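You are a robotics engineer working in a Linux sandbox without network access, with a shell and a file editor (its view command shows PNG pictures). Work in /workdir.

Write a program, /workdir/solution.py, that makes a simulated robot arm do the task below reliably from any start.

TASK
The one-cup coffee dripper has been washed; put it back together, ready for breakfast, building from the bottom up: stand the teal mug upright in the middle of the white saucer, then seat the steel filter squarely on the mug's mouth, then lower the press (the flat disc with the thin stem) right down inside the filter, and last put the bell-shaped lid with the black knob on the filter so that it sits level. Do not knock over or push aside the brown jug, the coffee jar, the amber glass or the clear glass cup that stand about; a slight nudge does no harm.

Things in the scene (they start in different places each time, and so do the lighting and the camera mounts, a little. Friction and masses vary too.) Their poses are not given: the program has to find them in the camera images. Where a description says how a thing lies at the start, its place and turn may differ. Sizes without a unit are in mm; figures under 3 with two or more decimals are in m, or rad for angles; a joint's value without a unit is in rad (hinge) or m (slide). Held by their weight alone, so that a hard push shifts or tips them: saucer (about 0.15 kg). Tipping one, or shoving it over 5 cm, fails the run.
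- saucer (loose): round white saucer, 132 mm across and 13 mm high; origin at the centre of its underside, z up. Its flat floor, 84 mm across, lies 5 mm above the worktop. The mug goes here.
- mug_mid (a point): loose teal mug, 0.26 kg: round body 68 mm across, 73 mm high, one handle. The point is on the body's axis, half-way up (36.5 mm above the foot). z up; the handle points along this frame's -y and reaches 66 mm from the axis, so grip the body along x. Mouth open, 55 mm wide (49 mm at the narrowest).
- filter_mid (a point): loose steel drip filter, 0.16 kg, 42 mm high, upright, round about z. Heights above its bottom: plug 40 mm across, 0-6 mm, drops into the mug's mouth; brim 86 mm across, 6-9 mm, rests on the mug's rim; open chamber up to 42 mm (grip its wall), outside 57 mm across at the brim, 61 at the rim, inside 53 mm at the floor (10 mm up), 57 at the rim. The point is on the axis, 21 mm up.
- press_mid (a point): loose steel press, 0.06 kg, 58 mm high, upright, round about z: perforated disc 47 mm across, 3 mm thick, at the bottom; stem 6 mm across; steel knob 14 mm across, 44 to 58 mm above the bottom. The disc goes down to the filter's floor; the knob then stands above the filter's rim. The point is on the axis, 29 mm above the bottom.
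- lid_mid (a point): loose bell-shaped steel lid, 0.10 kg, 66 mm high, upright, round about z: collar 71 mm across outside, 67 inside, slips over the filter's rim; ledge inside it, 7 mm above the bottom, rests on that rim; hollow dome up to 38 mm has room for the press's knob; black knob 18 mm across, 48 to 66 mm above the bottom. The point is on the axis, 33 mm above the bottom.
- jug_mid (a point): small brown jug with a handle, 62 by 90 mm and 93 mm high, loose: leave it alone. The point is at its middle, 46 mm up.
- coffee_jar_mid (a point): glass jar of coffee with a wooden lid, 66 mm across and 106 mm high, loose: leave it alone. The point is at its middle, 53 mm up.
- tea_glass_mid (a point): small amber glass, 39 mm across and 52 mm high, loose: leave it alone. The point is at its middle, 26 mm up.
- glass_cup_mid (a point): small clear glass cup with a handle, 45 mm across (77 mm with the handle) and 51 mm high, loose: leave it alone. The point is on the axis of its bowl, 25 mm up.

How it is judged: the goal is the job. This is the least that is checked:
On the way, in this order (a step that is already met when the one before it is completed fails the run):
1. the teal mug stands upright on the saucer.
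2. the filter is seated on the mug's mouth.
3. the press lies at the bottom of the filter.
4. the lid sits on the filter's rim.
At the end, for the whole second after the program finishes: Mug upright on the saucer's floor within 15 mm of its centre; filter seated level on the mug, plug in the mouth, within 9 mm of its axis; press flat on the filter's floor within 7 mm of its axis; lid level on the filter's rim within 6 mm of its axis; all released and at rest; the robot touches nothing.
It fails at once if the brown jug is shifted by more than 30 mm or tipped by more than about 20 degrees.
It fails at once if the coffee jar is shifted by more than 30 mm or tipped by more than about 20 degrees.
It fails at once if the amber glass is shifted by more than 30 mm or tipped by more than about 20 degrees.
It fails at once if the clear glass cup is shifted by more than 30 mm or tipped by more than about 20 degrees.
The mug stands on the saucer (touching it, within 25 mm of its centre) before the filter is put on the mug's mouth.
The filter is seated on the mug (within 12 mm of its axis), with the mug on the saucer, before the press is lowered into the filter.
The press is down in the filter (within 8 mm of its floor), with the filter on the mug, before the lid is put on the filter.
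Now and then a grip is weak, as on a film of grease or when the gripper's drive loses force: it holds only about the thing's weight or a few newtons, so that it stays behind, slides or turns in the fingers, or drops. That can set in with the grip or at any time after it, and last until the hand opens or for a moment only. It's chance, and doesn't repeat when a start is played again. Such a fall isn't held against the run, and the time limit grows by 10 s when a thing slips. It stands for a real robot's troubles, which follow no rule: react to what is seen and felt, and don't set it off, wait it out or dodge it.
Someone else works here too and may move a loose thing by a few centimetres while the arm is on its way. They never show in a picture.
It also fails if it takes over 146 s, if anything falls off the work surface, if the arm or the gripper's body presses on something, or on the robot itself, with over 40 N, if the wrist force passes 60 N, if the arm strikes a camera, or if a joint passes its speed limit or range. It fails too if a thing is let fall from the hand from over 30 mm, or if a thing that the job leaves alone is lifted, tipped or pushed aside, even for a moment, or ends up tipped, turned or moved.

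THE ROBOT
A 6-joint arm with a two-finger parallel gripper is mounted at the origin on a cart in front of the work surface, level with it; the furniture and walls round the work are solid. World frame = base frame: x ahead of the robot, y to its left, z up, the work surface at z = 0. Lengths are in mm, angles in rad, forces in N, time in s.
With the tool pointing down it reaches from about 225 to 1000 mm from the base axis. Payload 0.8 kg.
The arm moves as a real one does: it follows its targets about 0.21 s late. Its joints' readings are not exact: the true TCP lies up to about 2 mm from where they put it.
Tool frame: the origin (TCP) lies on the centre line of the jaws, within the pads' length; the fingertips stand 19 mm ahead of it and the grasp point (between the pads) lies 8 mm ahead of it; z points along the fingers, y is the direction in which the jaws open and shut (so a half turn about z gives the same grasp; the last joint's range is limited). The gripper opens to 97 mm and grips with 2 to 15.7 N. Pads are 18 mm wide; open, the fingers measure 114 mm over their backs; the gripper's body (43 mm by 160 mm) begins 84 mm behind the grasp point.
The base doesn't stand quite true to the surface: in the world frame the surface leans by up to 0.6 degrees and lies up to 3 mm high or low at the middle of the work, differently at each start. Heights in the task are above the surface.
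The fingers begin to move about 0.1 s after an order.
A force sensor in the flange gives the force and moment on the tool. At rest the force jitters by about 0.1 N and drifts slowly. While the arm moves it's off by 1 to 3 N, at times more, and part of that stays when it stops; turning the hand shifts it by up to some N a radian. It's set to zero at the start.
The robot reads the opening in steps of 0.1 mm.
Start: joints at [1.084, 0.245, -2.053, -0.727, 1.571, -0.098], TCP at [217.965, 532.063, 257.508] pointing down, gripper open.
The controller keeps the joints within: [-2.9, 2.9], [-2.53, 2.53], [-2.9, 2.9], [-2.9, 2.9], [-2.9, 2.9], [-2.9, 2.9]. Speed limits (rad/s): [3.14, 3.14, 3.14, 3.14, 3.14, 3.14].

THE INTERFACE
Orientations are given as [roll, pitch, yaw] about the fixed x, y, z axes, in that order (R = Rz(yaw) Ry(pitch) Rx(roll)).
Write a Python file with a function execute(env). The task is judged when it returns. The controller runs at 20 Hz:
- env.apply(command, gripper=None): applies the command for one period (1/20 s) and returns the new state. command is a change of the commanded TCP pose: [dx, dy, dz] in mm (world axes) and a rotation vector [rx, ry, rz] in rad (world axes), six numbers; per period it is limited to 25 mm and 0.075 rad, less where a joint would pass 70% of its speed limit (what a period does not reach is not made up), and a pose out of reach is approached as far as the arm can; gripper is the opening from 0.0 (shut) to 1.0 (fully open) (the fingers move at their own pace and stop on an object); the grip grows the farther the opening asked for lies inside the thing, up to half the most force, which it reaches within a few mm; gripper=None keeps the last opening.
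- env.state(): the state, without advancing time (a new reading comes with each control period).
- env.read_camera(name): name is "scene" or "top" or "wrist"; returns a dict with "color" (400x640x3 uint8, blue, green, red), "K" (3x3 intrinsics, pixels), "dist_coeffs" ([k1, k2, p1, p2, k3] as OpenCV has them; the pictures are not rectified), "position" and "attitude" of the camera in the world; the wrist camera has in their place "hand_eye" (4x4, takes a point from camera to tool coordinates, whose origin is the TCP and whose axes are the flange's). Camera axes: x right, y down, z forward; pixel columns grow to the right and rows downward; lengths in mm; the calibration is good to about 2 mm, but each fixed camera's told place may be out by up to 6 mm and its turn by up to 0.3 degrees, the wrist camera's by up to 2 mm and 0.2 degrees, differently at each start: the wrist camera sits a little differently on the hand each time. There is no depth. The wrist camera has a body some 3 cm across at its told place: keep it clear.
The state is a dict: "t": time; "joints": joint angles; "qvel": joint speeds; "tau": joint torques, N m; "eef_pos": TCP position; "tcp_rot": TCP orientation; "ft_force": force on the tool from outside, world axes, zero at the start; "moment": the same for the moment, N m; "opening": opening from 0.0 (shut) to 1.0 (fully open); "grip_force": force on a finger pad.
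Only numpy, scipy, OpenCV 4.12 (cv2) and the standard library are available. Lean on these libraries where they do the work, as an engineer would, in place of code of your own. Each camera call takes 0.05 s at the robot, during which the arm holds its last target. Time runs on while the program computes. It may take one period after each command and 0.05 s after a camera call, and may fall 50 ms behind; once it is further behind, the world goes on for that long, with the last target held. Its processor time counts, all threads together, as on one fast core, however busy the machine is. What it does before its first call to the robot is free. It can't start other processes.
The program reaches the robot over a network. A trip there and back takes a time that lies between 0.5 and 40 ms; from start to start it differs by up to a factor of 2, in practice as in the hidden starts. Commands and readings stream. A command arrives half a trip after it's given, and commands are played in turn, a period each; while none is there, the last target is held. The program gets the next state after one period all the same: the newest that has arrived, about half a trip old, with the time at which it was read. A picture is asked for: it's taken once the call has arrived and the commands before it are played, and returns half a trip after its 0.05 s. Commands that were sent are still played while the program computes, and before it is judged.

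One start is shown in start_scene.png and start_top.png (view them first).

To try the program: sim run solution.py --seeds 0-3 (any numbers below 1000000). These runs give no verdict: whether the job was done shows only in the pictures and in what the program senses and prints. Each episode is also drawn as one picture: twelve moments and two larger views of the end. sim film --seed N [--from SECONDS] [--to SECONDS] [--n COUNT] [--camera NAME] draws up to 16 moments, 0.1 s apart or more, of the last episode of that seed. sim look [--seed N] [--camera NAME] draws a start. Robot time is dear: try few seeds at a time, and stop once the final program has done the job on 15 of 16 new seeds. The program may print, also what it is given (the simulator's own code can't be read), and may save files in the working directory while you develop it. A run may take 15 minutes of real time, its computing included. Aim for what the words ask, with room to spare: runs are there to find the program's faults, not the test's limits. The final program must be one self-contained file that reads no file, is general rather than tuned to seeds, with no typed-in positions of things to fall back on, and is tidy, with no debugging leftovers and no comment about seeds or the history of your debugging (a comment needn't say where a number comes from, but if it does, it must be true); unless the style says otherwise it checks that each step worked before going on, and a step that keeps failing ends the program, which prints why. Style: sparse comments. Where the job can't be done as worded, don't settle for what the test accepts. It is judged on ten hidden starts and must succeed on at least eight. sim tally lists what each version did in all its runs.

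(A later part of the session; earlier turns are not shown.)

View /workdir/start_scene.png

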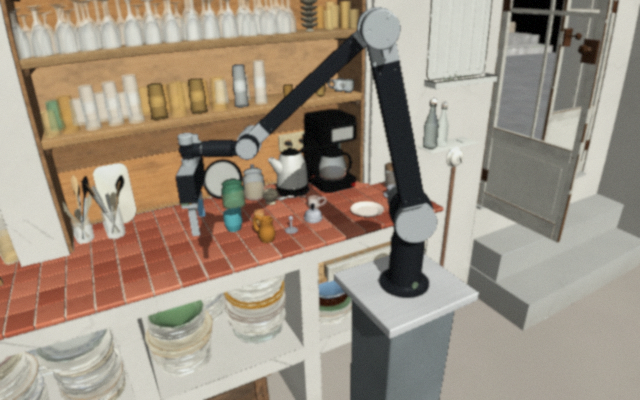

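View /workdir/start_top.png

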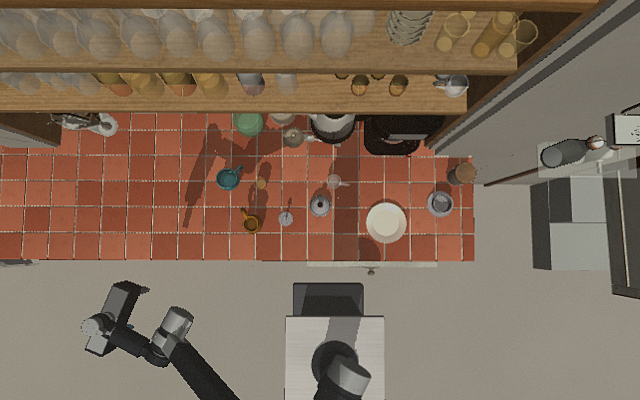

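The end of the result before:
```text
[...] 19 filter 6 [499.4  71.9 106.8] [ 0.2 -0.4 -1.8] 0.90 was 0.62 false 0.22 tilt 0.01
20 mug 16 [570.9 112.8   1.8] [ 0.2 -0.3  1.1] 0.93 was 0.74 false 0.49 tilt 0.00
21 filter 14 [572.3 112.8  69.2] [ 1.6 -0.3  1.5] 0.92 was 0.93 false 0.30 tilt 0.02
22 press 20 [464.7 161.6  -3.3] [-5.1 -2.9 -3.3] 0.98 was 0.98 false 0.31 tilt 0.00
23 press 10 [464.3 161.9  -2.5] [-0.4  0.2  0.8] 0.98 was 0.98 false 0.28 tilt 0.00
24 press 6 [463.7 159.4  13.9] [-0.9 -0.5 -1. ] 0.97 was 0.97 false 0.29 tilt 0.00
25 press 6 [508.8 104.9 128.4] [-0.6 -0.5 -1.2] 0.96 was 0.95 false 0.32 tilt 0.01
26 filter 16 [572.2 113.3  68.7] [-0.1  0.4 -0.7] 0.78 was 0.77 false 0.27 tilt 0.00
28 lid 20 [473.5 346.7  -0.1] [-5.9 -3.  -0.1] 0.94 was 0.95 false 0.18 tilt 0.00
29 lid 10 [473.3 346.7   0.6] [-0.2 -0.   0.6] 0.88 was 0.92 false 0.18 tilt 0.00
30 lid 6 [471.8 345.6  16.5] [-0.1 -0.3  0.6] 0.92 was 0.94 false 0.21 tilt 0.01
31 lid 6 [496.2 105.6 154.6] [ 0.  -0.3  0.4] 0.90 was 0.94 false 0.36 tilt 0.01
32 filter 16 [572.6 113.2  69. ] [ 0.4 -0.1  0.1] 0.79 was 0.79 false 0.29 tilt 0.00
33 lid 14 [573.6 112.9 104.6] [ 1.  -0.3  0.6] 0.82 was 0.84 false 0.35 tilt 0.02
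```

```bash
cd /workdir; python3 - <<'E'
from show import *
for n in range(5):
    L=load(n);o=np.array([(s['opening']*97,s['grip_force'],g) for s,c,g in L['states']]);lab,k=ndimage.label((o[:,1]>1)&(o[:,2]==0))
    print([(round(np.ptp(o[lab==i][4:,0]),1),round(o[lab==i][4:,1].min(),1)) for i in range(1,k+1)])
s=open('part_vision.py').read()
def rep(a,b):
    global s
    assert s.count(a)==1,(s.count(a),a); s=s.replace(a,b)
rep('''    blur: float = 1.0   # widens''','''    least: float = 0.5  # support at which a fit is believed
    blur: float = 1.0   # widens''')
rep("blur=2.2)","least=0.62, blur=2.2)")
rep("(4.5, 58)))),","(4.5, 58))), least=0.7),")
rep('''`lean` frees the tilt."""
    fits = [refine(view, kind, start, rise, lean) for start in candidates(view, kind, guess, reach, rise)]
    return max(fits, key=lambda fit: fit.support)
''','''`lean` frees the tilt."""
    fits = [refine(view, kind, start, rise, lean) for start in candidates(view, kind, guess, reach, rise)]
    return best_of(fits)


def best_of(fits):
    return max(fits, key=lambda fit: fit.support)
''')
rep('''    rest = View({"color": view.image, "K": view.K, "dist_coeffs": view.dist}, view.axes, view.eye)
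    rest.hide(mug + 1.04 * outline(KINDS["mug"], view.eye - mug)[0])
    teal = (tint_of(sample(view.image, uv))[..., 0] < -0.1) & view.shows(uv) & rest.shows(uv)
''','''    view.hide(mug + 1.04 * outline(KINDS["mug"], view.eye - mug)[0])
    teal = (tint_of(sample(view.image, uv))[..., 0] < -0.03) & view.shows(uv)
''')
open('part_vision.py','w').write(s)

s=open('part_robot.py').read()
rep("GOOD_FIT = 0.55\n","TRIES = 5\n")
rep('''class Dropped(Trouble):
    pass
''','''class Dropped(Trouble):
    """The thing has left the fingers."""
''')
rep('''        self.held_width = None
        for _ in range(10):''','''        self.held_width = None
        self.wary = False  # whether a grip that weakens should stop the move
        self.zero = 0
        for _ in range(10):''')
rep('''        if self.held_width is not None and self.opening < self.held_width - 5:
            self.held_width = None
            raise Dropped("it slipped out of the fingers")
''','''        if self.held_width is None:
            return
        if self.opening < self.held_width - 5:
            self.held_width = None
            raise Dropped("it slipped out of the fingers")
        if self.wary and (self.opening < self.held_width - 1.2 or self.state["grip_force"] < 3):
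            self.wary = False
            raise Trouble("the grip is giving way")
''')
rep("self.tick(np.r_[self.pose[:2], self.position[2], self.pose[3]])","self.tick(np.r_[self.pose[:2], self.position[2] + 1, self.pose[3]])")
rep('''def carry_route(start, goal, radius, things):
    """A smooth way across the counter that keeps a load over free surface where there is any."""
    xs, ys = np.arange(*COUNTER_X, 10.0), np.arange(*COUNTER_Y, 10.0)
    cells = np.stack(np.meshgrid(xs, ys, indexing="ij"), -1).reshape(-1, 2)
''','''def counter_cells():
    return box(np.arange(*COUNTER_X, 10.0), np.arange(*COUNTER_Y, 10.0), 0)[:, :2]


def carry_route(start, goal, radius, things):
    """A smooth way across the counter that keeps a load over free surface where there is any."""
    cells = counter_cells()
''')
a=s.index('class Job:')
s=s[:a]+'''class Job:
    def __init__(self, env):
        self.arm = Arm(env)
        self.built = 0      # steps done
        self.ground = 0     # height of the counter where it was last measured
        self.handle = None  # bearing of the mug's handle
        self.load = None    # the held thing as discs, like the hand
        self.where, self.scores = {}, {}
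        plan = self.arm.plan_view()
        for name in KINDS:
            xy, self.scores[name] = plan.find(name, self.where)
            self.where[name] = np.r_[xy, 0]

    @property
    def stack(self):
        return ["saucer"] + [step.name for step in STEPS[:self.built]]

    def others(self, *names):
        return {name: place for name, place in self.where.items() if name not in names}

    def seat(self, step):
        return self.where[step.onto] + (0, 0, step.seat)

    def refresh(self, *skipped):
        """Follow things that were shifted, as far as the arm lets the top camera see them."""
        plan = self.arm.plan_view()
        for name, place in self.others(*skipped, *(self.stack if self.built else ())).items():
            xy, score = plan.find(name, self.others(name), near=place)
            if score > 0.85 * self.scores[name] and distance(xy, place) > 16:
                self.where[name] = np.r_[xy, place[2]]

    def search(self, name):
        """Draw the hand back and look for a thing all over the counter."""
        y = self.arm.pose[1]
        aside = np.array([COUNTER_X[0] - 30, np.clip(y + np.copysign(220, y), -480, 620)])
        self.travel(aside, 170, base_angle(aside) - self.arm.wrist_angle)
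        self.arm.settle(30)
        xy, score = self.arm.plan_view().find(name, self.others(name))
        if score < 0.35 * self.scores[name]:
            raise Trouble("it is nowhere to be seen")
        self.where[name] = np.r_[xy, self.ground]

    def travel(self, goal, z, yaw, step=None):
        """Go to a place, no lower than z and high enough to pass everything, with `step` in hand if given."""
        arm, start = self.arm, self.arm.pose[:2]
        if step:
            things = self.others(step.name)
            discs = np.vstack([hand_discs(step.width), self.load])
            route = np.array([start, goal])
            if distance(start, goal) > 110:
                route = carry_route(start, goal, KINDS[step.name].disc[0], things)
            margin, speed, floor = 18, 230, self.ground + 24 - self.load[0, 3]
        else:
            things, discs, route = self.where, hand_discs(FULL_OPENING), np.array([start, goal])
            margin, speed, floor = 40, 380, 80
        lengths = np.r_[0, np.cumsum(np.linalg.norm(np.diff(route, axis=0), axis=1) + 1e-6)]
        share = np.linspace(0, 1, int(lengths[-1] / 6 + abs(yaw - arm.pose[3]) * 15) + 2)
        xy = np.stack([np.interp(share * lengths[-1], lengths, column) for column in route.T], -1)
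        yaws = base_angle(xy) - np.interp(share, (0, 1), (arm.wrist_angle, base_angle(goal) - yaw))
        room = wall_gap(xy, yaws)
        wanted = np.minimum(25, np.minimum(room[0] + 200 * share, room[-1] + 200 * (1 - share)))
        xy[:, 0] -= np.clip(wanted - room, 0, None)

        gap, graze = gaps(xy, yaws, discs, things)
        needed = np.maximum(np.where(gap < margin, graze + 16, 0).max((1, 2)), floor)
        needed[-1] = max(needed[-1], z)
        along = np.r_[0, np.cumsum(np.linalg.norm(np.diff(xy, axis=0), axis=1) + 50 * abs(np.diff(yaws)))]
        apart = np.clip(abs(along[:, None] - along) - 15, 0, None)
        heights = (needed - 1.2 * apart).max(1)
        if heights[0] > arm.pose[2] + 4:
            arm.move_z(heights[0], speed * 0.7)
        heights = np.maximum(heights, arm.pose[2] - (1.2 if step else 0.5) * along)
        arm.follow(np.c_[xy, heights, yaws], speed)
        if arm.pose[2] > needed[-1] + 6:
            arm.move_z(needed[-1], speed * 0.6)

    def place_options(self, step):
        """Yaws at the stack, each with its best spot to look at the stack from, and their costs."""
        seat, around = self.seat(step), self.others(step.name, *self.stack)
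        radius = KINDS[step.name].disc[0]
        yaws = base_angle(seat[:2]) + np.linspace(-2.8, 2.8, 41)
        cost = crowding(seat[:2], seat[2] + step.tcp, yaws, hand_discs(step.opening), around)
        sides = np.linspace(-1.2, 1.2, 9)
        spots = seat[:2] - (radius + 40) * unit(yaws[:, None] + sides)
        view_cost = crowding(spots, 400, yaws[:, None], hand_discs(step.width), around) + 2 * sides ** 2
        view_cost += 0.5 * hazard(spots, radius, around) + distance(spots, self.where[step.name]) / 200
        return yaws, spots[np.arange(len(yaws)), view_cost.argmin(1)], cost + view_cost.min(1)

    def grip_yaw(self, step):
        place = self.where[step.name]
        yaws = base_angle(place[:2]) + np.linspace(-2.84, 2.84, 115)
        cost = crowding(place[:2], place[2] + step.tcp, yaws, hand_discs(step.opening), self.others(step.name))
        if step.name == "mug" and self.handle is not None:
            askew = np.arcsin(abs(np.sin(yaws - self.handle)))
            cost += 2 * askew ** 2 + (askew / 0.75) ** 8
        later, _, later_cost = self.place_options(step)
        cost += (later_cost + 0.5 * abs(yaws[:, None] - later)).min(1) + 0.5 * abs(yaws - self.arm.pose[3])
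        return yaws[cost.argmin()]

    def locate(self, step):
        """Bring the open hand over a thing and measure how it stands; None if it is not there."""
        arm, kind = self.arm, KINDS[step.name]
        arm.jaws = FULL_OPENING
        for _ in range(4):
            guess = self.where[step.name]
            self.travel(guess[:2], guess[2] + kind.height + FINGERTIPS + 20, self.grip_yaw(step))
            view = arm.wrist_view()
            fit = fit_outline(view, kind, guess, 20, 8)
            if fit.support < 0.8:
                levels = {guess[2], self.ground} if guess[2] > self.ground + 20 else {guess[2] + 4}
                loose = best_of([fit_outline(view, kind, np.r_[guess[:2], z], 60, 8, 0.1) for z in levels])
                fit = loose if loose.support > fit.support + 0.05 else fit
            if fit.support < kind.least:
                return None
            self.where[step.name] = fit.position
            if step.name == "mug":
                bearing = handle_direction(view, fit.position)
                self.handle = self.handle if bearing is None else bearing
            if distance(fit.position, guess) < 15 and abs(self.grip_yaw(step) - arm.pose[3]) < 0.25:
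                break
        return fit

    def pick(self, step, fit):
        arm, kind = self.arm, KINDS[step.name]
        if step.name == "mug" and self.handle is None:
            raise Trouble("its handle does not show")
        grip = fit.position + fit.axis * (step.tcp - 8) + (0, 0, 8)
        yaw = self.grip_yaw(step)
        arm.jaws, above = step.opening, arm.pose[2]
        arm.follow([np.r_[grip[:2], above, yaw if abs(yaw - arm.pose[3]) < 0.25 else arm.pose[3]]], 150)
        arm.tare()
        landed = arm.move_z(grip[2], 70, push=5)
        close = fit_outline(arm.wrist_view(), kind, fit.position, 10, 4, 0.1 if fit.tilt > 0.02 else 0.003)
        if not landed or close.support < kind.least or np.linalg.norm(close.position - fit.position) > 8:
            arm.move_z(above, 100)
            raise Trouble("the fingers did not come down around it")
        arm.move(grip + close.position - fit.position, 20)
        self.where[step.name] = close.position
        if close.position[2] < 14:
            self.ground = close.position[2]
        arm.set_jaws(0)
        if abs(arm.opening - step.width) > 4:
            self.release(step)
            raise Trouble("the fingers did not close on it as they should")
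        arm.held_width = arm.opening
        self.load = np.array([(0, 0, kind.disc[0], -step.tcp)], float)
        if step.name == "mug":
            self.load = np.vstack([self.load, (*(50 * unit(self.handle - arm.pose[3])), 18, 15 - step.tcp)])
        arm.wary = True
        arm.move_z(arm.pose[2] + 16, 60)
        self.in_hand(step, arm.wrist_view())

    def in_hand(self, step, view):
        """Offset from the TCP to the held thing."""
        kind, tcp = KINDS[step.name], self.arm.position
        fit = fit_outline(view, kind, tcp - (0, 0, step.tcp), 6, 4, 0.003 if step.name == "mug" else 0.03)
        offset = fit.position - tcp
        if fit.support < kind.least or fit.tilt > 0.1 or np.linalg.norm(offset + (0, 0, step.tcp)) > 7:
            raise Trouble("it has slid or turned in the fingers")
        return offset

    def sight_target(self, step, view):
        """Measure the stack anew, looking past the held thing; return how far it had moved."""
        tcp, kind, guess = self.arm.position, KINDS[step.onto], self.where[step.onto]
        rim = np.c_[(KINDS[step.name].disc[0] + 2) * unit(np.linspace(0, 2 * np.pi, 24)), np.full(24, -step.tcp)]
        view.hide(tcp + np.vstack([rim, rim + (0, 0, 12), box((-20, 20), (-20, 20), 0)]))
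        rise = {"saucer": 8, "mug": 0, "filter": 2}[step.onto]
        fit = fit_outline(view, kind, guess, 16, rise)
        if fit.support < 0.7:
            fit = best_of([fit, fit_outline(view, kind, guess, 60, rise)])
        shift = fit.position - guess
        sound = fit.support > kind.least
        if sound and self.built and distance(fit.position, guess) > 8:
            saucer = fit_outline(view, KINDS["saucer"], self.where["saucer"] + shift, 10, 2)
            sound = saucer.support > 0.5 and distance(saucer.position, fit.position) < 10
            self.where[step.onto] = fit.position
            self.where["saucer"] = saucer.position - shift if sound else self.where["saucer"]
        if not sound:
            self.built = max(self.stack.index(step.onto) - 1, 0)
            raise Trouble(f"the {step.onto} is not where it should be")
        for name in self.stack:
            self.where[name] = self.where[name] + shift
        self.where[step.onto] = fit.position
        return distance(fit.position, guess)

    def lower(self, z, slow, beyond):
        """Go down to z, the last `slow` gently, and at most `beyond` further; True once the load bears."""
        arm = self.arm
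        arm.tare()
        free = arm.pose[2] < z + slow + 15 or arm.move_z(z + slow, 70, push=4)
        free = free and (arm.pose[2] < z + 8 or arm.move_z(z + 6, 24, push=2.5))
        free = free and arm.move_z(z - beyond, 9, push=1.8)
        arm.settle()
        return not free

    def release(self, step):
        arm = self.arm
        arm.held_width, arm.wary = None, False
        arm.set_jaws(min(step.opening, step.width + 24))
        arm.move_z(arm.pose[2] + KINDS[step.name].height - step.tcp + FINGERTIPS + 18, 100)

    def place(self, step):
        """Put the held thing on the stack; return whether it was felt to land on its seat."""
        arm = self.arm
        for _ in range(3):
            yaws, spots, cost = self.place_options(step)
            best = (cost + 0.5 * abs(yaws - arm.pose[3])).argmin()
            top = max(self.where[name][2] + KINDS[name].height for name in self.stack)
            self.travel(spots[best], top + step.tcp + 16, yaws[best], step)
            view = arm.wrist_view()
            offset = self.in_hand(step, view)
            self.load[:, 3] += offset[2] - self.load[0, 3]
            if self.sight_target(step, view) > 18:
                continue
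            goal = self.seat(step) - offset
            arm.wary = False
            self.travel(goal[:2], 0, arm.pose[3], step)
            above = arm.pose[2]
            felt = self.lower(goal[2], step.entry + 8, 5)
            print(step.name, "seat error", round(arm.position[2] - goal[2], 1), felt)  # DEV
            if arm.position[2] - goal[2] < step.proud:
                self.where[step.name] = self.seat(step)
                self.release(step)
                return felt
            arm.move_z(above, 60)
        raise Trouble(f"it does not go down onto the {step.onto}")

    def set_aside(self, step):
        """Put the held thing down on a free piece of the counter, to be gripped afresh."""
        arm, origin = self.arm, self.where[step.name]
        arm.wary = False
        if distance(arm.pose, origin) > 12 or origin[2] > self.ground + 20:
            cells = counter_cells()
            cost = hazard(cells, KINDS[step.name].radius, self.others(step.name)) + distance(cells, arm.pose) / 40
            spot = cells[cost.argmin()]
            if distance(spot, arm.pose) > 12:
                self.load[:, 3] -= 12
                self.travel(spot, 0, base_angle(spot) - self.spare_wrist_angle(spot), step)
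        self.lower(self.ground + step.tcp, 30, 12)
        self.where[step.name] = np.r_[arm.position[:2], self.ground]
        self.release(step)

    def spare_wrist_angle(self, spot):
        """The angle of the last joint, near its present one, that keeps the hand off the back wall."""
        angles = np.linspace(-2.8, 2.8, 57)
        tight = np.clip(15 - wall_gap(spot, base_angle(spot) - angles), 0, None)
        return angles[(tight + abs(angles - self.arm.wrist_angle)).argmin()]

    def is_seated(self, step, fit):
        seat = self.seat(step)
        return (fit.support > KINDS[step.name].least and fit.tilt < 0.06
                and distance(fit.position, seat) < step.slack and abs(fit.position[2] - seat[2]) < step.proud)

    def looks_seated(self, step):
        self.arm.set_jaws(FULL_OPENING)
        lean = 0.003 if step.name == "mug" else 0.03
        fit = fit_outline(self.arm.wrist_view(), KINDS[step.name], self.seat(step), 14, 4, lean)
        return self.accept(step, fit)

    def accept(self, step, fit):
        if not self.is_seated(step, fit):
            return False
        self.where[step.name] = np.r_[fit.position[:2], self.seat(step)[2]]
        return True

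    def feels_seated(self, step):
        """Feel for the press's knob, which hardly shows against the steel around it."""
        arm, seat = self.arm, self.seat(step)
        self.where[step.name] = seat
        yaws, _, cost = self.place_options(step)
        self.travel(seat[:2], 0, yaws[(cost + 2 * abs(yaws - arm.pose[3])).argmin()])
        arm.set_jaws(step.opening)
        arm.tare()
        there = arm.move_z(seat[2] + step.tcp + 2, 30, push=3)
        if there:
            arm.set_jaws(0)
            there = abs(arm.opening - step.width) < 1.5
        self.release(step)
        return there

    def attempt(self, step):
        """One try at a step, from wherever the thing now is; return whether it is seated."""
        is_press = step.name == "press"
        if is_press and distance(self.where["press"], self.seat(step)) < 30 and self.feels_seated(step):
            return True
        self.refresh(step.name)
        fit = self.locate(step)
        if fit is None:
            self.search(step.name)
            fit = self.locate(step)
        if fit is None or fit.tilt > 0.45:
            raise Trouble("it does not stand upright anywhere")
        if self.accept(step, fit):
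            return True
        self.pick(step, fit)
        felt = self.place(step)
        return felt if is_press else self.looks_seated(step)

    def recover(self, step, trouble):
        """Free the hand after some trouble, and note where the thing is likely to be."""
        arm = self.arm
        try:
            if arm.held_width is not None:
                self.set_aside(step)
        except Dropped as drop:
            trouble = drop
        if isinstance(trouble, Dropped):
            xy, seat = arm.position[:2], self.seat(step)
            self.where[step.name] = np.r_[xy, seat[2] if distance(xy, seat) < 45 else self.ground]
            arm.settle(30)
            self.release(step)

    def run(self):
        tries = {step.name: 0 for step in STEPS}
        while self.built < len(STEPS):
            step = STEPS[self.built]
            try:
                if not self.attempt(step):
                    raise Trouble("it could not be confirmed on its seat")
                self.built += 1
                print(f"{self.arm.state['t']:.0f} s: the {step.name} is in place")
            except Trouble as trouble:
                print(f"{self.arm.state['t']:.0f} s: trouble with the {step.name}: {trouble}")
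                self.recover(step, trouble)
                tries[step.name] += 1
                if tries[step.name] == TRIES or self.arm.state["t"] > TIME_LIMIT:
                    print(f"Giving up on the {step.name} after {tries[step.name]} tries: {trouble}")
                    return


def execute(env):
    Job(env).run()
'''
rep('''    @property
    def opening(self):''','''    @property
    def wrist_angle(self):
        return base_angle(self.pose[:2]) - self.pose[3]

    @property
    def opening(self):''')
rep('''    slack: float     # how far off the axis it may sit
''','''    slack: float     # how far off the axis it may sit
    proud: float     # how far above the seat it may seem to sit
''')
rep("slack=8,","slack=8, proud=6,");rep("slack=6,","slack=6, proud=4,");rep("slack=5,","slack=5, proud=4,");rep("slack=4.5,","slack=4, proud=4,")
open('part_robot.py','w').write(s)
s=open('part_vision.py').read()
rep('''def rotation(rpy)''','''def distance(a, b):
    """Distance seen from above."""
    return np.linalg.norm(a[..., :2] - b[..., :2], axis=-1)


def rotation(rpy)''')
rep("np.linalg.norm(places - place[:2], axis=-1)","distance(places, place)")
rep("np.linalg.norm(places - near[:2], axis=-1)","distance(places, near)")
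open('part_vision.py','w').write(s)
s=open('mk.py').read()
rep("open('solution.py','w').write(src)","open('solution.py','w').write(''.join(l for l in src.splitlines(True) if '# DEV' not in l))")
open('mk.py','w').write(s)
s=open('hooks.py').read()
rep("+['knob']","")
open('hooks.py','w').write(s)
E
python3 mk.py; sim run dev.py --seeds 5-8 > o.txt; grep -v '^ *[0-9.]* #' o.txt
```

```text
[(np.float64(0.0), np.float64(7.8)), (np.float64(0.0), np.float64(7.7)), (np.float64(0.0), np.float64(7.8)), (np.float64(0.0), np.float64(7.8))]
[(np.float64(0.0), np.float64(7.8)), (np.float64(0.0), np.float64(7.7)), (np.float64(0.0), np.float64(7.8)), (np.float64(0.0), np.float64(7.8))]
[(np.float64(0.1), np.float64(7.8)), (np.float64(0.0), np.float64(7.6)), (np.float64(0.0), np.float64(7.8)), (np.float64(0.0), np.float64(7.8))]
[(np.float64(0.0), np.float64(7.8)), (np.float64(0.0), np.float64(7.7)), (np.float64(0.0), np.float64(7.8)), (np.float64(0.0), np.float64(7.8))]
[(np.float64(0.0), np.float64(7.8)), (np.float64(0.0), np.float64(7.6)), (np.float64(0.0), np.float64(7.8)), (np.float64(0.0), np.float64(7.8))]
seed 5: ran (73.5 s, 2.65 s of it while the program computed)
  peaks (forces smoothed over 0.04 s; joint_speed as a share of its limit): {'wrist_N': 7.48, 'joint_speed': 0.45}
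  printed:
    mug seat error -1.1 True
    22 s: the mug is in place
    filter seat error -0.4 True
    38 s: the filter is in place
    press seat error -0.3 True
    55 s: the press is in place
    lid seat error 1.5 True
    72 s: the lid is in place
    log 5 end 72.2
seed 6: ran (71.3 s, 2.67 s of it while the program computed)
  peaks (forces smoothed over 0.04 s; joint_speed as a share of its limit): {'wrist_N': 6.31, 'joint_speed': 0.24}
  printed:
    mug seat error -0.8 True
    18 s: the mug is in place
    filter seat error -0.7 True
    33 s: the filter is in place
    press seat error -1.7 True
    51 s: the press is in place
    lid seat error 1.8 True
    70 s: the lid is in place
    log 6 end 70.0
seed 7: ran (72.3 s, 2.55 s of it while the program computed)
  peaks (forces smoothed over 0.04 s; joint_speed as a share of its limit): {'wrist_N': 7.77, 'joint_speed': 0.23}
  printed:
    mug seat error -3.0 True
    19 s: the mug is in place
    filter seat error -0.7 True
    37 s: the filter is in place
    press seat error -1.2 True
    52 s: the press is in place
    lid seat error 0.7 True
    71 s: the lid is in place
    log 7 end 71.0
seed 8: stopped at 146.01 s: out of time (146.01 s, 6.09 s of it while the program computed)
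  peaks (forces smoothed over 0.04 s; joint_speed as a share of its limit): {'wrist_N': 10.06, 'joint_speed': 0.44}; upsets: ['mug was moved 16 mm at 2.9 s']
  printed:
    mug seat error -0.9 True
    19 s: the mug is in place
    filter seat error -0.5 True
    33 s: the filter is in place
    43 s: trouble with the press: the filter is not where it should be
    54 s: the filter is in place
    62 s: trouble with the press: the filter is not where it should be
    73 s: the filter is in place
    81 s: trouble with the press: the filter is not where it should be
    92 s: the filter is in place
    press seat error -0.3 True
    107 s: the press is in place
    119 s: trouble with the lid: the filter is not where it should be
    129 s: the filter is in place
    135 s: the press is in place
    143 s: trouble with the lid: the filter is not where it should be
seed 5 drawn, picture: /workdir/pics/film_41_5.png
seed 6 drawn, picture: /workdir/pics/film_41_6.png
seed 7 drawn, picture: /workdir/pics/film_41_7.png
seed 8 drawn, picture: /workdir/pics/film_41_8.png
4 run
```

```bash
cd /workdir; grep -E 'seed|filter r(16|60|14)|trouble' o.txt; sim film --seed 8 --from 42 --to 43.5 --n 4 --camera wrist
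```

```text
seed 5: ran (73.5 s, 2.65 s of it while the program computed)
      37.8 #12 filter r14 [537.9 200.2  70.6] d [1.1 0.2 0. ] sup 0.92 tilt 0.05 open 97.0 yaw -0.2
      49.2 #17 filter r16 [539.  199.2  69.4] d [ 1.1 -1.  -1.1] sup 0.65 tilt 0.00 open 13.7 yaw -0.2
      49.2 #18 filter r60 [539.  199.2  69.4] d [ 1.1 -1.  -1.1] sup 0.65 tilt 0.00 open 13.7 yaw -0.2
      65.6 #23 filter r16 [539.8 200.8  68.9] d [ 0.8  1.7 -0.5] sup 0.71 tilt 0.00 open 17.7 yaw 0.8
seed 6: ran (71.3 s, 2.67 s of it while the program computed)
      33.1 #11 filter r14 [554.7 321.9  73.8] d [ 0.8  0.5 -0.9] sup 0.89 tilt 0.01 open 97.0 yaw 0.6
      44.5 #16 filter r16 [555.9 321.6  73.7] d [ 1.1 -0.3 -1. ] sup 0.55 tilt 0.00 open 13.7 yaw 0.6
      44.5 #17 filter r60 [555.9 321.6  73.7] d [ 1.1 -0.3 -1. ] sup 0.55 tilt 0.00 open 13.7 yaw 0.6
      63.2 #22 filter r16 [556.  321.5  73. ] d [ 0.1 -0.1 -0.7] sup 0.54 tilt 0.00 open 17.7 yaw 0.6
      63.2 #23 filter r60 [556.  321.5  73. ] d [ 0.1 -0.1 -0.7] sup 0.54 tilt 0.00 open 17.7 yaw 0.6
seed 7: ran (72.3 s, 2.55 s of it while the program computed)
      37.1 #12 filter r14 [479.5 307.3  73.6] d [ 1.3  1.  -0.8] sup 0.83 tilt 0.01 open 97.0 yaw 0.9
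      46.0 #17 filter r16 [479.8 307.2  73.3] d [ 0.3 -0.1 -1.1] sup 0.77 tilt 0.00 open 13.7 yaw 0.9
      64.2 #22 filter r16 [480.1 307.2  73.2] d [ 0.3  0.  -0.1] sup 0.77 tilt 0.00 open 17.7 yaw 0.9
seed 8: stopped at 146.01 s: out of time (146.01 s, 6.09 s of it while the program computed)
      33.3 #12 filter r14 [ 560.4 -212.6   70.2] d [ 1.2 -0.1 -0.7] sup 0.85 tilt 0.02 open 97.0 yaw 0.9
      43.3 #17 filter r16 [ 561.1 -212.7   69.2] d [ 0.7 -0.1 -1.7] sup 0.40 tilt 0.00 open 13.7 yaw 0.9
      43.3 #18 filter r60 [ 561.1 -212.7   69.2] d [ 0.7 -0.1 -1.7] sup 0.40 tilt 0.00 open 13.7 yaw 0.9
    43 s: trouble with the press: the filter is not where it should be
      62.4 #24 filter r16 [ 561.  -212.7   69.8] d [ 0.7 -0.8 -1.1] sup 0.46 tilt 0.00 open 13.7 yaw 0.5
      62.4 #25 filter r60 [ 561.  -212.7   69.8] d [ 0.7 -0.8 -1.1] sup 0.46 tilt 0.00 open 13.7 yaw 0.5
    62 s: trouble with the press: the filter is not where it should be
      81.3 #31 filter r16 [ 560.9 -212.6   69.9] d [ 0.6 -0.7 -1.1] sup 0.46 tilt 0.00 open 13.7 yaw 0.4
      81.3 #32 filter r60 [ 560.9 -212.6   69.9] d [ 0.6 -0.7 -1.1] sup 0.46 tilt 0.00 open 13.7 yaw 0.4
    81 s: trouble with the press: the filter is not where it should be
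      100.7 #38 filter r16 [ 560.9 -212.3   69.9] d [ 0.2 -1.1 -1. ] sup 0.53 tilt 0.00 open 13.7 yaw -0.0
      100.7 #39 filter r60 [ 560.9 -212.3   69.9] d [ 0.2 -1.1 -1. ] sup 0.53 tilt 0.00 open 13.7 yaw -0.0
      119.4 #44 filter r16 [ 561.  -212.7   69.6] d [ 0.1 -0.4 -0.3] sup 0.41 tilt 0.00 open 17.7 yaw -0.0
      119.4 #45 filter r60 [ 561.  -212.7   69.6] d [ 0.1 -0.4 -0.3] sup 0.41 tilt 0.00 open 17.7 yaw -0.0
    119 s: trouble with the lid: the filter is not where it should be
      143.4 #51 filter r16 [ 561.1 -212.9   69.1] d [ 0.7 -0.8 -0.8] sup 0.36 tilt 0.00 open 17.7 yaw 0.4
      143.4 #52 filter r60 [ 561.1 -212.9   69.1] d [ 0.7 -0.8 -0.8] sup 0.36 tilt 0.00 open 17.7 yaw 0.4
    143 s: trouble with the lid: the filter is not where it should be
seed 5 drawn, picture: /workdir/pics/film_41_5.png
seed 6 drawn, picture: /workdir/pics/film_41_6.png
seed 7 drawn, picture: /workdir/pics/film_41_7.png
seed 8 drawn, picture: /workdir/pics/film_41_8.png
picture: /workdir/pics/part_0_8.png
```

View /workdir/pics/part_0_8.png

```bash
cd /workdir; python3 - <<'E'
from show import *
ims=[]
for n in range(8):
    L=load(n);ims+=[draw(view(L,F),F[1],Fit(*F[3:6]),f'{n}:{i} {F[1]} {F[5]:.2f}',480) for i,F in enumerate(L['fits']) if F[1]=='filter' and F[7]==16][(n>4 and 0 or 0):(2 if n>3 else 1)]
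sheet(ims,4)
E
```

View /workdir/m.png

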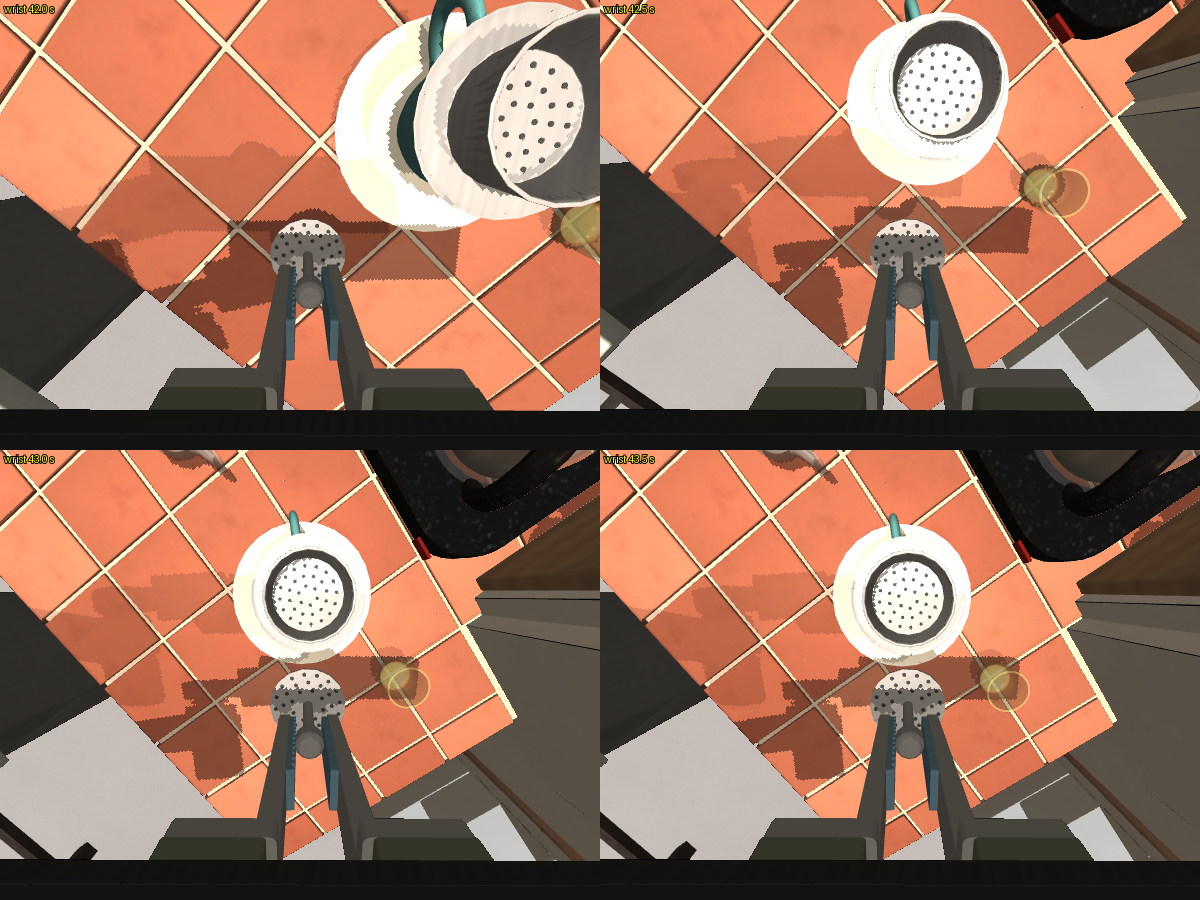

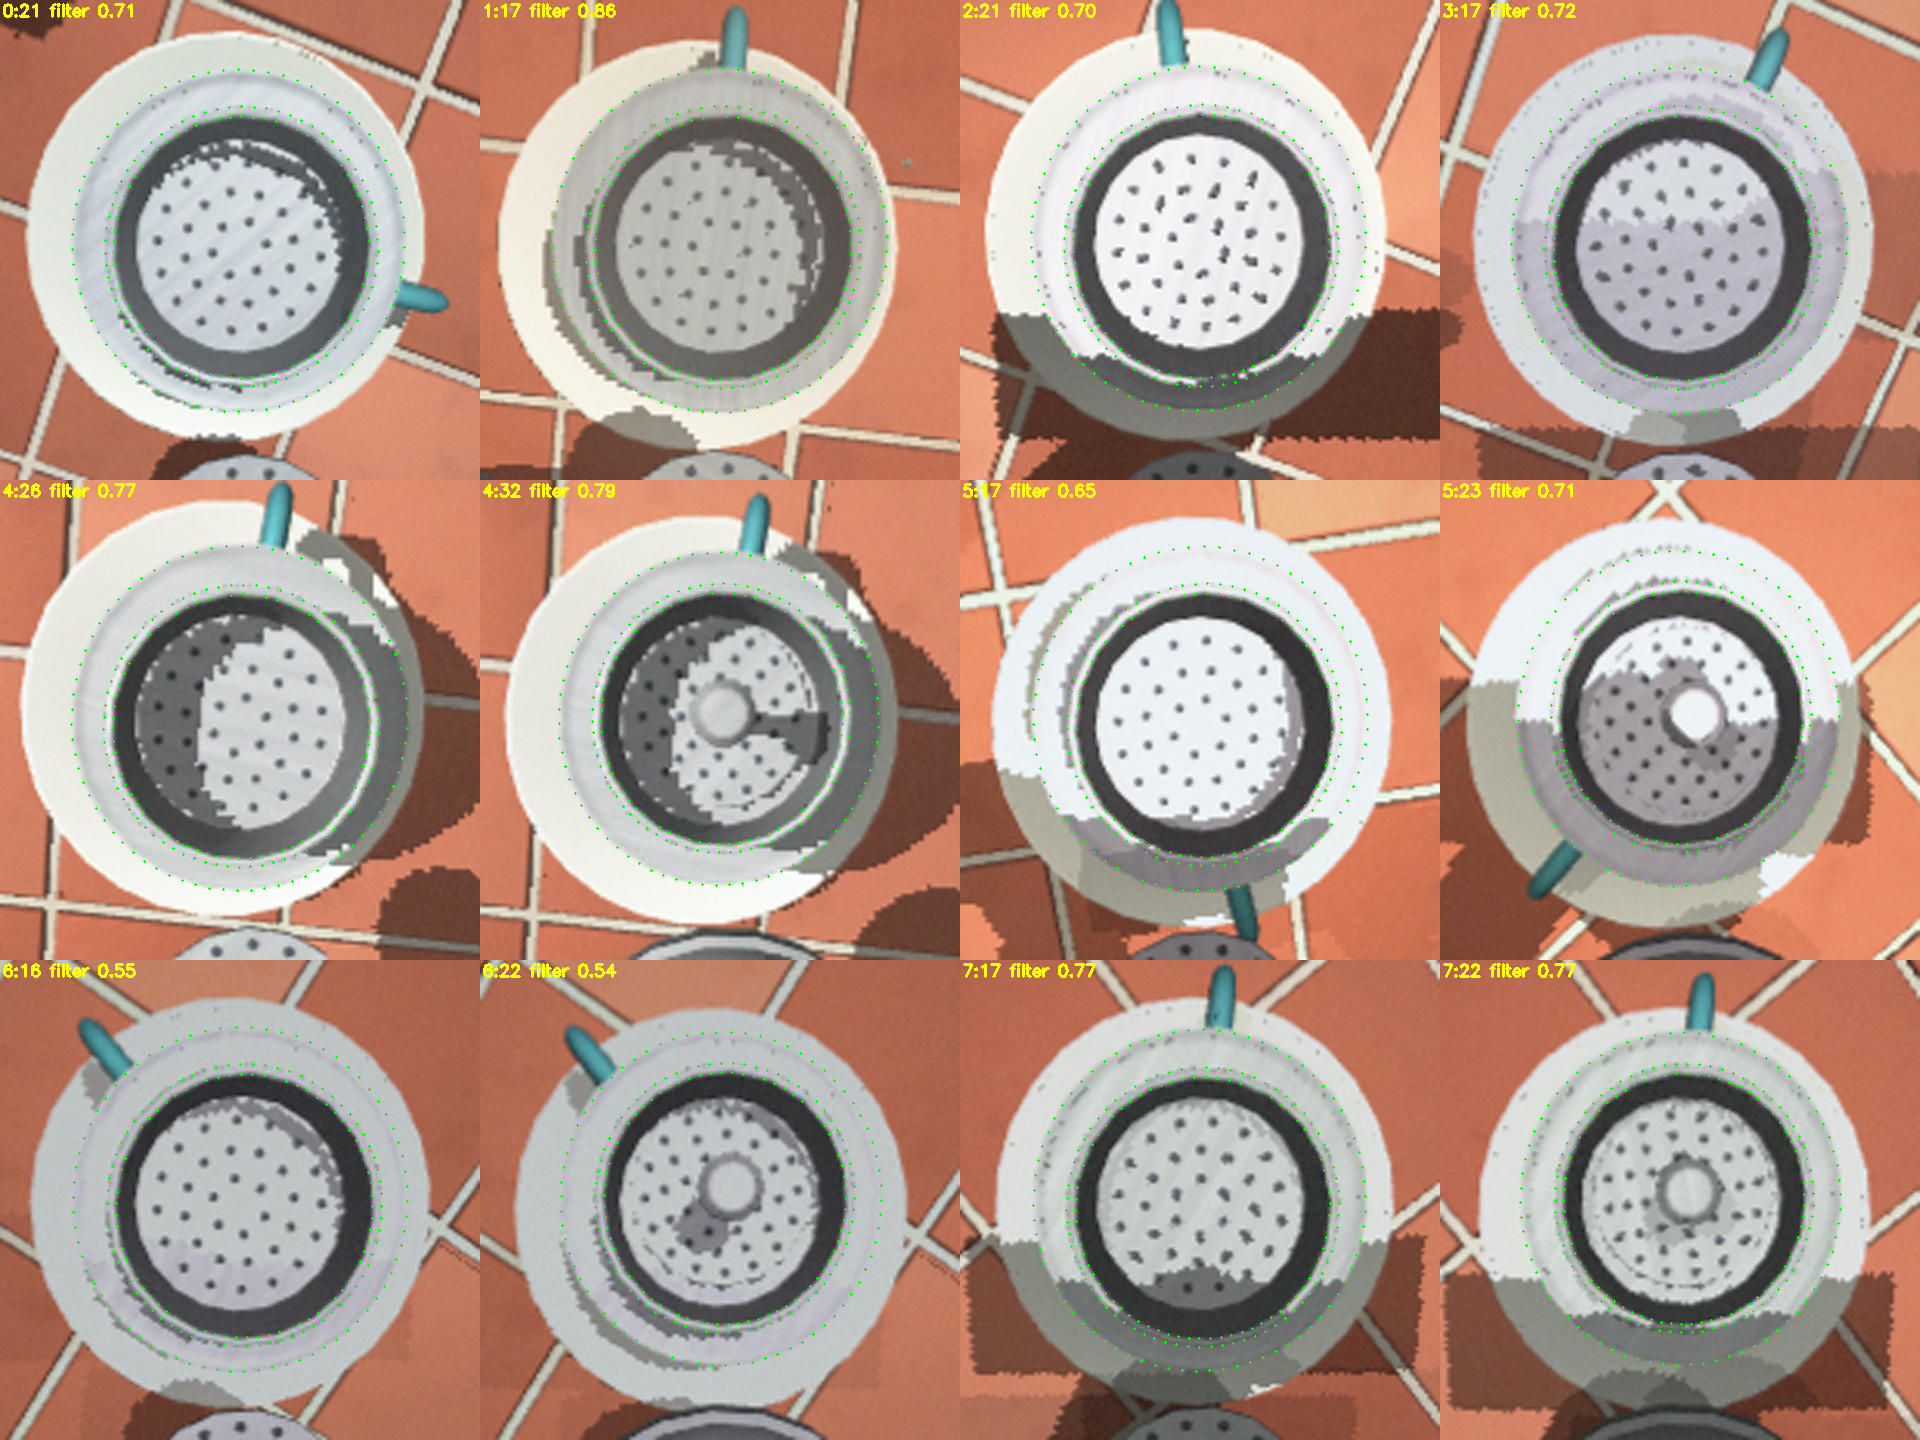

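```bash
cd /workdir; python3 - <<'E'
s=open('part_vision.py').read()
def rep(a,b,n=1):
    global s
    assert s.count(a)==n,(s.count(a),a); s=s.replace(a,b)
rep("import dataclass","import dataclass, replace")
rep("    rims: tuple = ()    # further rings that show as edges\n","    rims: tuple = ()    # further edges: a mouth, then rings seen through it\n    trust: tuple = (1, 0.3, 0.3)  # in the silhouette, the rest of the outline and the rims\n")
rep('''
COUNTER_X, COUNTER_Y =''','''# Seen against the saucer the brim can vanish, but the dark wall between mouth and floor does not.
STACKED_FILTER = replace(KINDS["filter"], rims=((28.5, 42), (26.5, 10)), trust=(0.3, 0.1, 1))

COUNTER_X, COUNTER_Y =''')
rep('''their tangents, and which are on its silhouette."""''','''their tangents, and their sort as in `trust`."""''')
rep('''        rows.append(np.c_[points, -normals[:, 1], normals[:, 0], np.zeros(len(normals)), outside.all(1)][keep])
''','''        if i > len(hulls):
            keep &= (cast @ normals.T - shapes[len(hulls)][2]).max(1) < -1
        sort = np.where(outside.all(1), 0, 1 if i < len(hulls) else 2)
        rows.append(np.c_[points, -normals[:, 1], normals[:, 0], np.zeros(len(normals)), sort][keep])
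''')
rep("rows[:, 6] > 0","rows[:, 6].astype(int)")
rep("points, tangents, outer = outline","points, tangents, sort = outline")
rep("keepdims=True), outer","keepdims=True), sort")
rep("points, uv, normals, outer = project","points, uv, normals, sort = project")
rep("nearest_edges(view, uv, normals, outer, width)\n        weight","nearest_edges(view, uv, normals, sort == 0, width)\n        weight")
rep("counts = np.where(outer, 1, 0.3)  # inner edges fade in shadow","counts = np.take(kind.trust, sort)")
open('part_vision.py','w').write(s)
s=open('part_robot.py').read()
rep("self.held_width - 1.2","self.held_width - 0.6")
rep('''        tcp, kind, guess = self.arm.position, KINDS[step.onto], self.where[step.onto]
''','''        tcp, guess = self.arm.position, self.where[step.onto]
        kind = STACKED_FILTER if step.onto == "filter" else KINDS[step.onto]
''')
rep("sound = fit.support > kind.least\n","sound = fit.support > kind.least * (0.7 if distance(fit.position, guess) < 3 else 1)\n")
open('part_robot.py','w').write(s)
s=open('hooks.py').read()
rep("if KINDS[n] is kind])[0]","if KINDS[n].solids==kind.solids])[0]")
rep('''    except Exception: traceback.print_exc();print(traceback.format_exc())
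''','''    except BaseException: print(traceback.format_exc()[-900:])
''')
rep("'end',env.state()['t']","'key',key")
rep('''    def apply(s,c,g=None):
        st=s.e.apply(c,g);''','''    def apply(s,c,g=None):
        t=s.e.state()['t']
        if g==0 and s.g!=0: s.n+=1;s.t0=t;s.pics=0;s.w=None
        s.g=g
        if g==0:
            if s.w is None and s.e.state()['grip_force']>5: s.w=s.e.state()['opening'];s.t0=t;s.marks={0:t}
            f=s.plan.get(s.n)
            if f and s.w is not None and f[0] in s.marks and 0<=t-s.marks[f[0]]-f[1]<f[2]:
                if s.said!=s.n: print('INJECT',round(t,1),f,s.e.state()['eef_pos']);s.said=s.n
                g=s.w+f[3]/97
        st=s.e.apply(c,g);''')
rep("def __init__(s,e): s.e=e","def __init__(s,e): s.e=e;s.n=0;s.g=1;s.plan={};s.said=0;s.pics=0;s.marks={}")
rep("        r=s.e.read_camera(n);","""        r=s.e.read_camera(n)
        if n=='wrist': s.pics+=1;s.marks[s.pics]=s.e.state()['t']
        elif not _L['shots']:
            seed=glob.glob('d/top_*_%d.pkl'%abs(r['position'][0]*1e4))
            if seed: s.plan=eval(open('inject.txt').read()).get(int(seed[0][6:8]),{})
        """)
open('hooks.py','w').write(s)
E
# grip number: (after n-th wrist picture of the grip, delay, duration, mm beyond the width)
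echo '{8:{1:(1,1.5,.5,1.5),5:(0,0,1.2,1)}, 9:{2:(2,0,.5,1.5)}, 10:{3:(2,0,.5,1.5)}, 11:{3:(1,1.3,.5,1.5),5:(2,0,.5,1.5)}}' > inject.txt
python3 mk.py; python3 - <<'E'
from show import *
np.set_printoptions(precision=1,suppress=True)
for n in range(8):
    L=load(n)
    for F in L['fits']:
      if F[1]=='filter' and F[7]==16:
        v=view(L,F);f=fit_outline(v,STACKED_FILTER,F[2],16,2);print(n,f.position-F[3],round(f.support,2),round(fit_outline(v,STACKED_FILTER,F[2]+(25,10,0),10,2).support,2))
E
sim run dev.py --seeds 8-11 > o.txt; grep -v '^ *[0-9.]* #' o.txt
```

```text
0 [0.1 0.1 0. ] 0.92 0.29
0 [0.1 0.  0.3] 0.92 0.33
1 [ 0.  -0.   0.1] 0.94 0.24
1 [ 0.  -0.   0.2] 0.95 0.3
2 [0.2 0.1 0.3] 0.93 0.22
2 [0.2 0.1 0.2] 0.91 0.24
3 [ 0.  -0.1 -0.1] 0.93 0.25
3 [ 0.  -0.1 -0.1] 0.93 0.33
4 [0.1 0.  0.5] 0.95 0.24
4 [ 0.1 -0.   0.3] 0.95 0.32
5 [-0.   0.1  0.1] 0.93 0.22
5 [0.  0.2 0.3] 0.94 0.27
6 [0.  0.2 0.3] 0.9 0.22
6 [-0.   0.2  0.3] 0.9 0.26
7 [0.1 0.1 0. ] 0.95 0.28
7 [0.1 0.1 0.1] 0.95 0.31
seed 8: ran (90.33 s, 2.72 s of it while the program computed)
  peaks (forces smoothed over 0.04 s; joint_speed as a share of its limit): {'wrist_N': 10.71, 'joint_speed': 0.29}; upsets: ['mug was moved 16 mm at 2.9 s']
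  printed:
    INJECT 11.2 (1, 1.5, 0.5, 1.5) [ 423.  -151.6   65.6]
    11 s: trouble with the mug: the grip is giving way
    mug seat error -1.6 True
    31 s: the mug is in place
    filter seat error -0.9 True
    45 s: the filter is in place
    press seat error -0.9 True
    61 s: the press is in place
    INJECT 67.6 (0, 0, 1.2, 1) [437.2 346.2  60.1]
    68 s: trouble with the lid: the grip is giving way
    lid seat error 1.0 True
    89 s: the lid is in place
    log 10 key 4070445
seed 9: ran (85.48 s, 3.67 s of it while the program computed)
  peaks (forces smoothed over 0.04 s; joint_speed as a share of its limit): {'wrist_N': 6.39, 'joint_speed': 0.45}; upsets: ['mug was moved 22 mm at 2.1 s']
  printed:
    mug seat error -1.3 True
    19 s: the mug is in place
    INJECT 30.0 (2, 0, 0.5, 1.5) [542.6 236.5 127.2]
    31 s: trouble with the filter: it slipped out of the fingers
    filter seat error 1.4 True
    48 s: the filter is in place
    press seat error -1.7 True
    68 s: the press is in place
    lid seat error 0.6 True
    84 s: the lid is in place
    log 9 key 4103112
seed 10: stopped at 68.91 s: the arm or the gripper's body pressed on something with over 40 N (gripper body/arm wrist3 on masonry_c1) (68.91 s, 2.89 s of it while the program computed)
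  peaks (forces smoothed over 0.04 s; joint_speed as a share of its limit): {'wrist_N': 35.02, 'joint_speed': 0.41}
  printed:
    mug seat error -1.2 True
    22 s: the mug is in place
    filter seat error -1.3 True
    39 s: the filter is in place
    INJECT 49.5 (2, 0, 0.5, 1.5) [ 403.9 -222.1  187.2]
    50 s: trouble with the press: it slipped out of the fingers
    64 s: trouble with the press: it does not stand upright anywhere
    r/dev.py", line 627, in locate
        self.travel(guess[:2], guess[2] + kind.height + FINGERTIPS + 20, self.grip_yaw(step))
        ~~~~~~~~~~~^^^^^^^^^^^^^^^^^^^^^^^^^^^^^^^^^^^^^^^^^^^^^^^^^^^^^^^^^^^^^^^^^^^^^^^^^^
      File "/workdir/dev.py", line 594, in travel
        arm.follow(np.c_[xy, heights, yaws], speed)
        ~~~~~~~~~~^^^^^^^^^^^^^^^^^^^^^^^^^^^^^^^^^
      File "/workdir/dev.py", line 411, in follow
        self.tick(pose)
        ~~~~~~~~~^^^^^^
      File "/workdir/dev.py", line 373, in tick
        self.state = self.env.apply(np.r_[change[:3], 0, 0, change[3]], self.jaws / FULL_OPENING)
                     ~~~~~~~~~~~~~~^^^^^^^^^^^^^^^^^^^^^^^^^^^^^^^^^^^^^^^^^^^^^^^^^^^^^^^^^^^^^^
      File "/workdir/dev.py", line 872, in apply
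        st=s.e.apply(c,g);_L['states'].append((st,np.array(c),g));return st
    Over: ended
    
    log 8 key 4254787
seed 11: ran (106.65 s, 5.88 s of it while the program computed)
  peaks (forces smoothed over 0.04 s; joint_speed as a share of its limit): {'wrist_N': 50.52, 'joint_speed': 0.42}
  printed:
    mug seat error -1.1 True
    19 s: the mug is in place
    filter seat error -0.7 True
    34 s: the filter is in place
    INJECT 42.6 (1, 1.3, 0.5, 1.5) [514.9 406.   72.7]
    43 s: trouble with the press: the grip is giving way
    press seat error 1.4 True
    64 s: the press is in place
    INJECT 73.8 (2, 0, 0.5, 1.5) [ 530.2 -226.1  212.8]
    74 s: trouble with the lid: it slipped out of the fingers
    85 s: trouble with the lid: the fingers did not come down around it
    89 s: trouble with the lid: the fingers did not come down around it
    94 s: trouble with the lid: the fingers did not come down around it
    105 s: trouble with the lid: the fingers did not come down around it
    Giving up on the lid after 5 tries: the fingers did not come down around it
    log 11 key 3989460
seed 8 drawn, picture: /workdir/pics/film_45_8.png
seed 9 drawn, picture: /workdir/pics/film_45_9.png
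seed 10 drawn, picture: /workdir/pics/film_45_10.png
seed 11 drawn, picture: /workdir/pics/film_45_11.png
4 run
```

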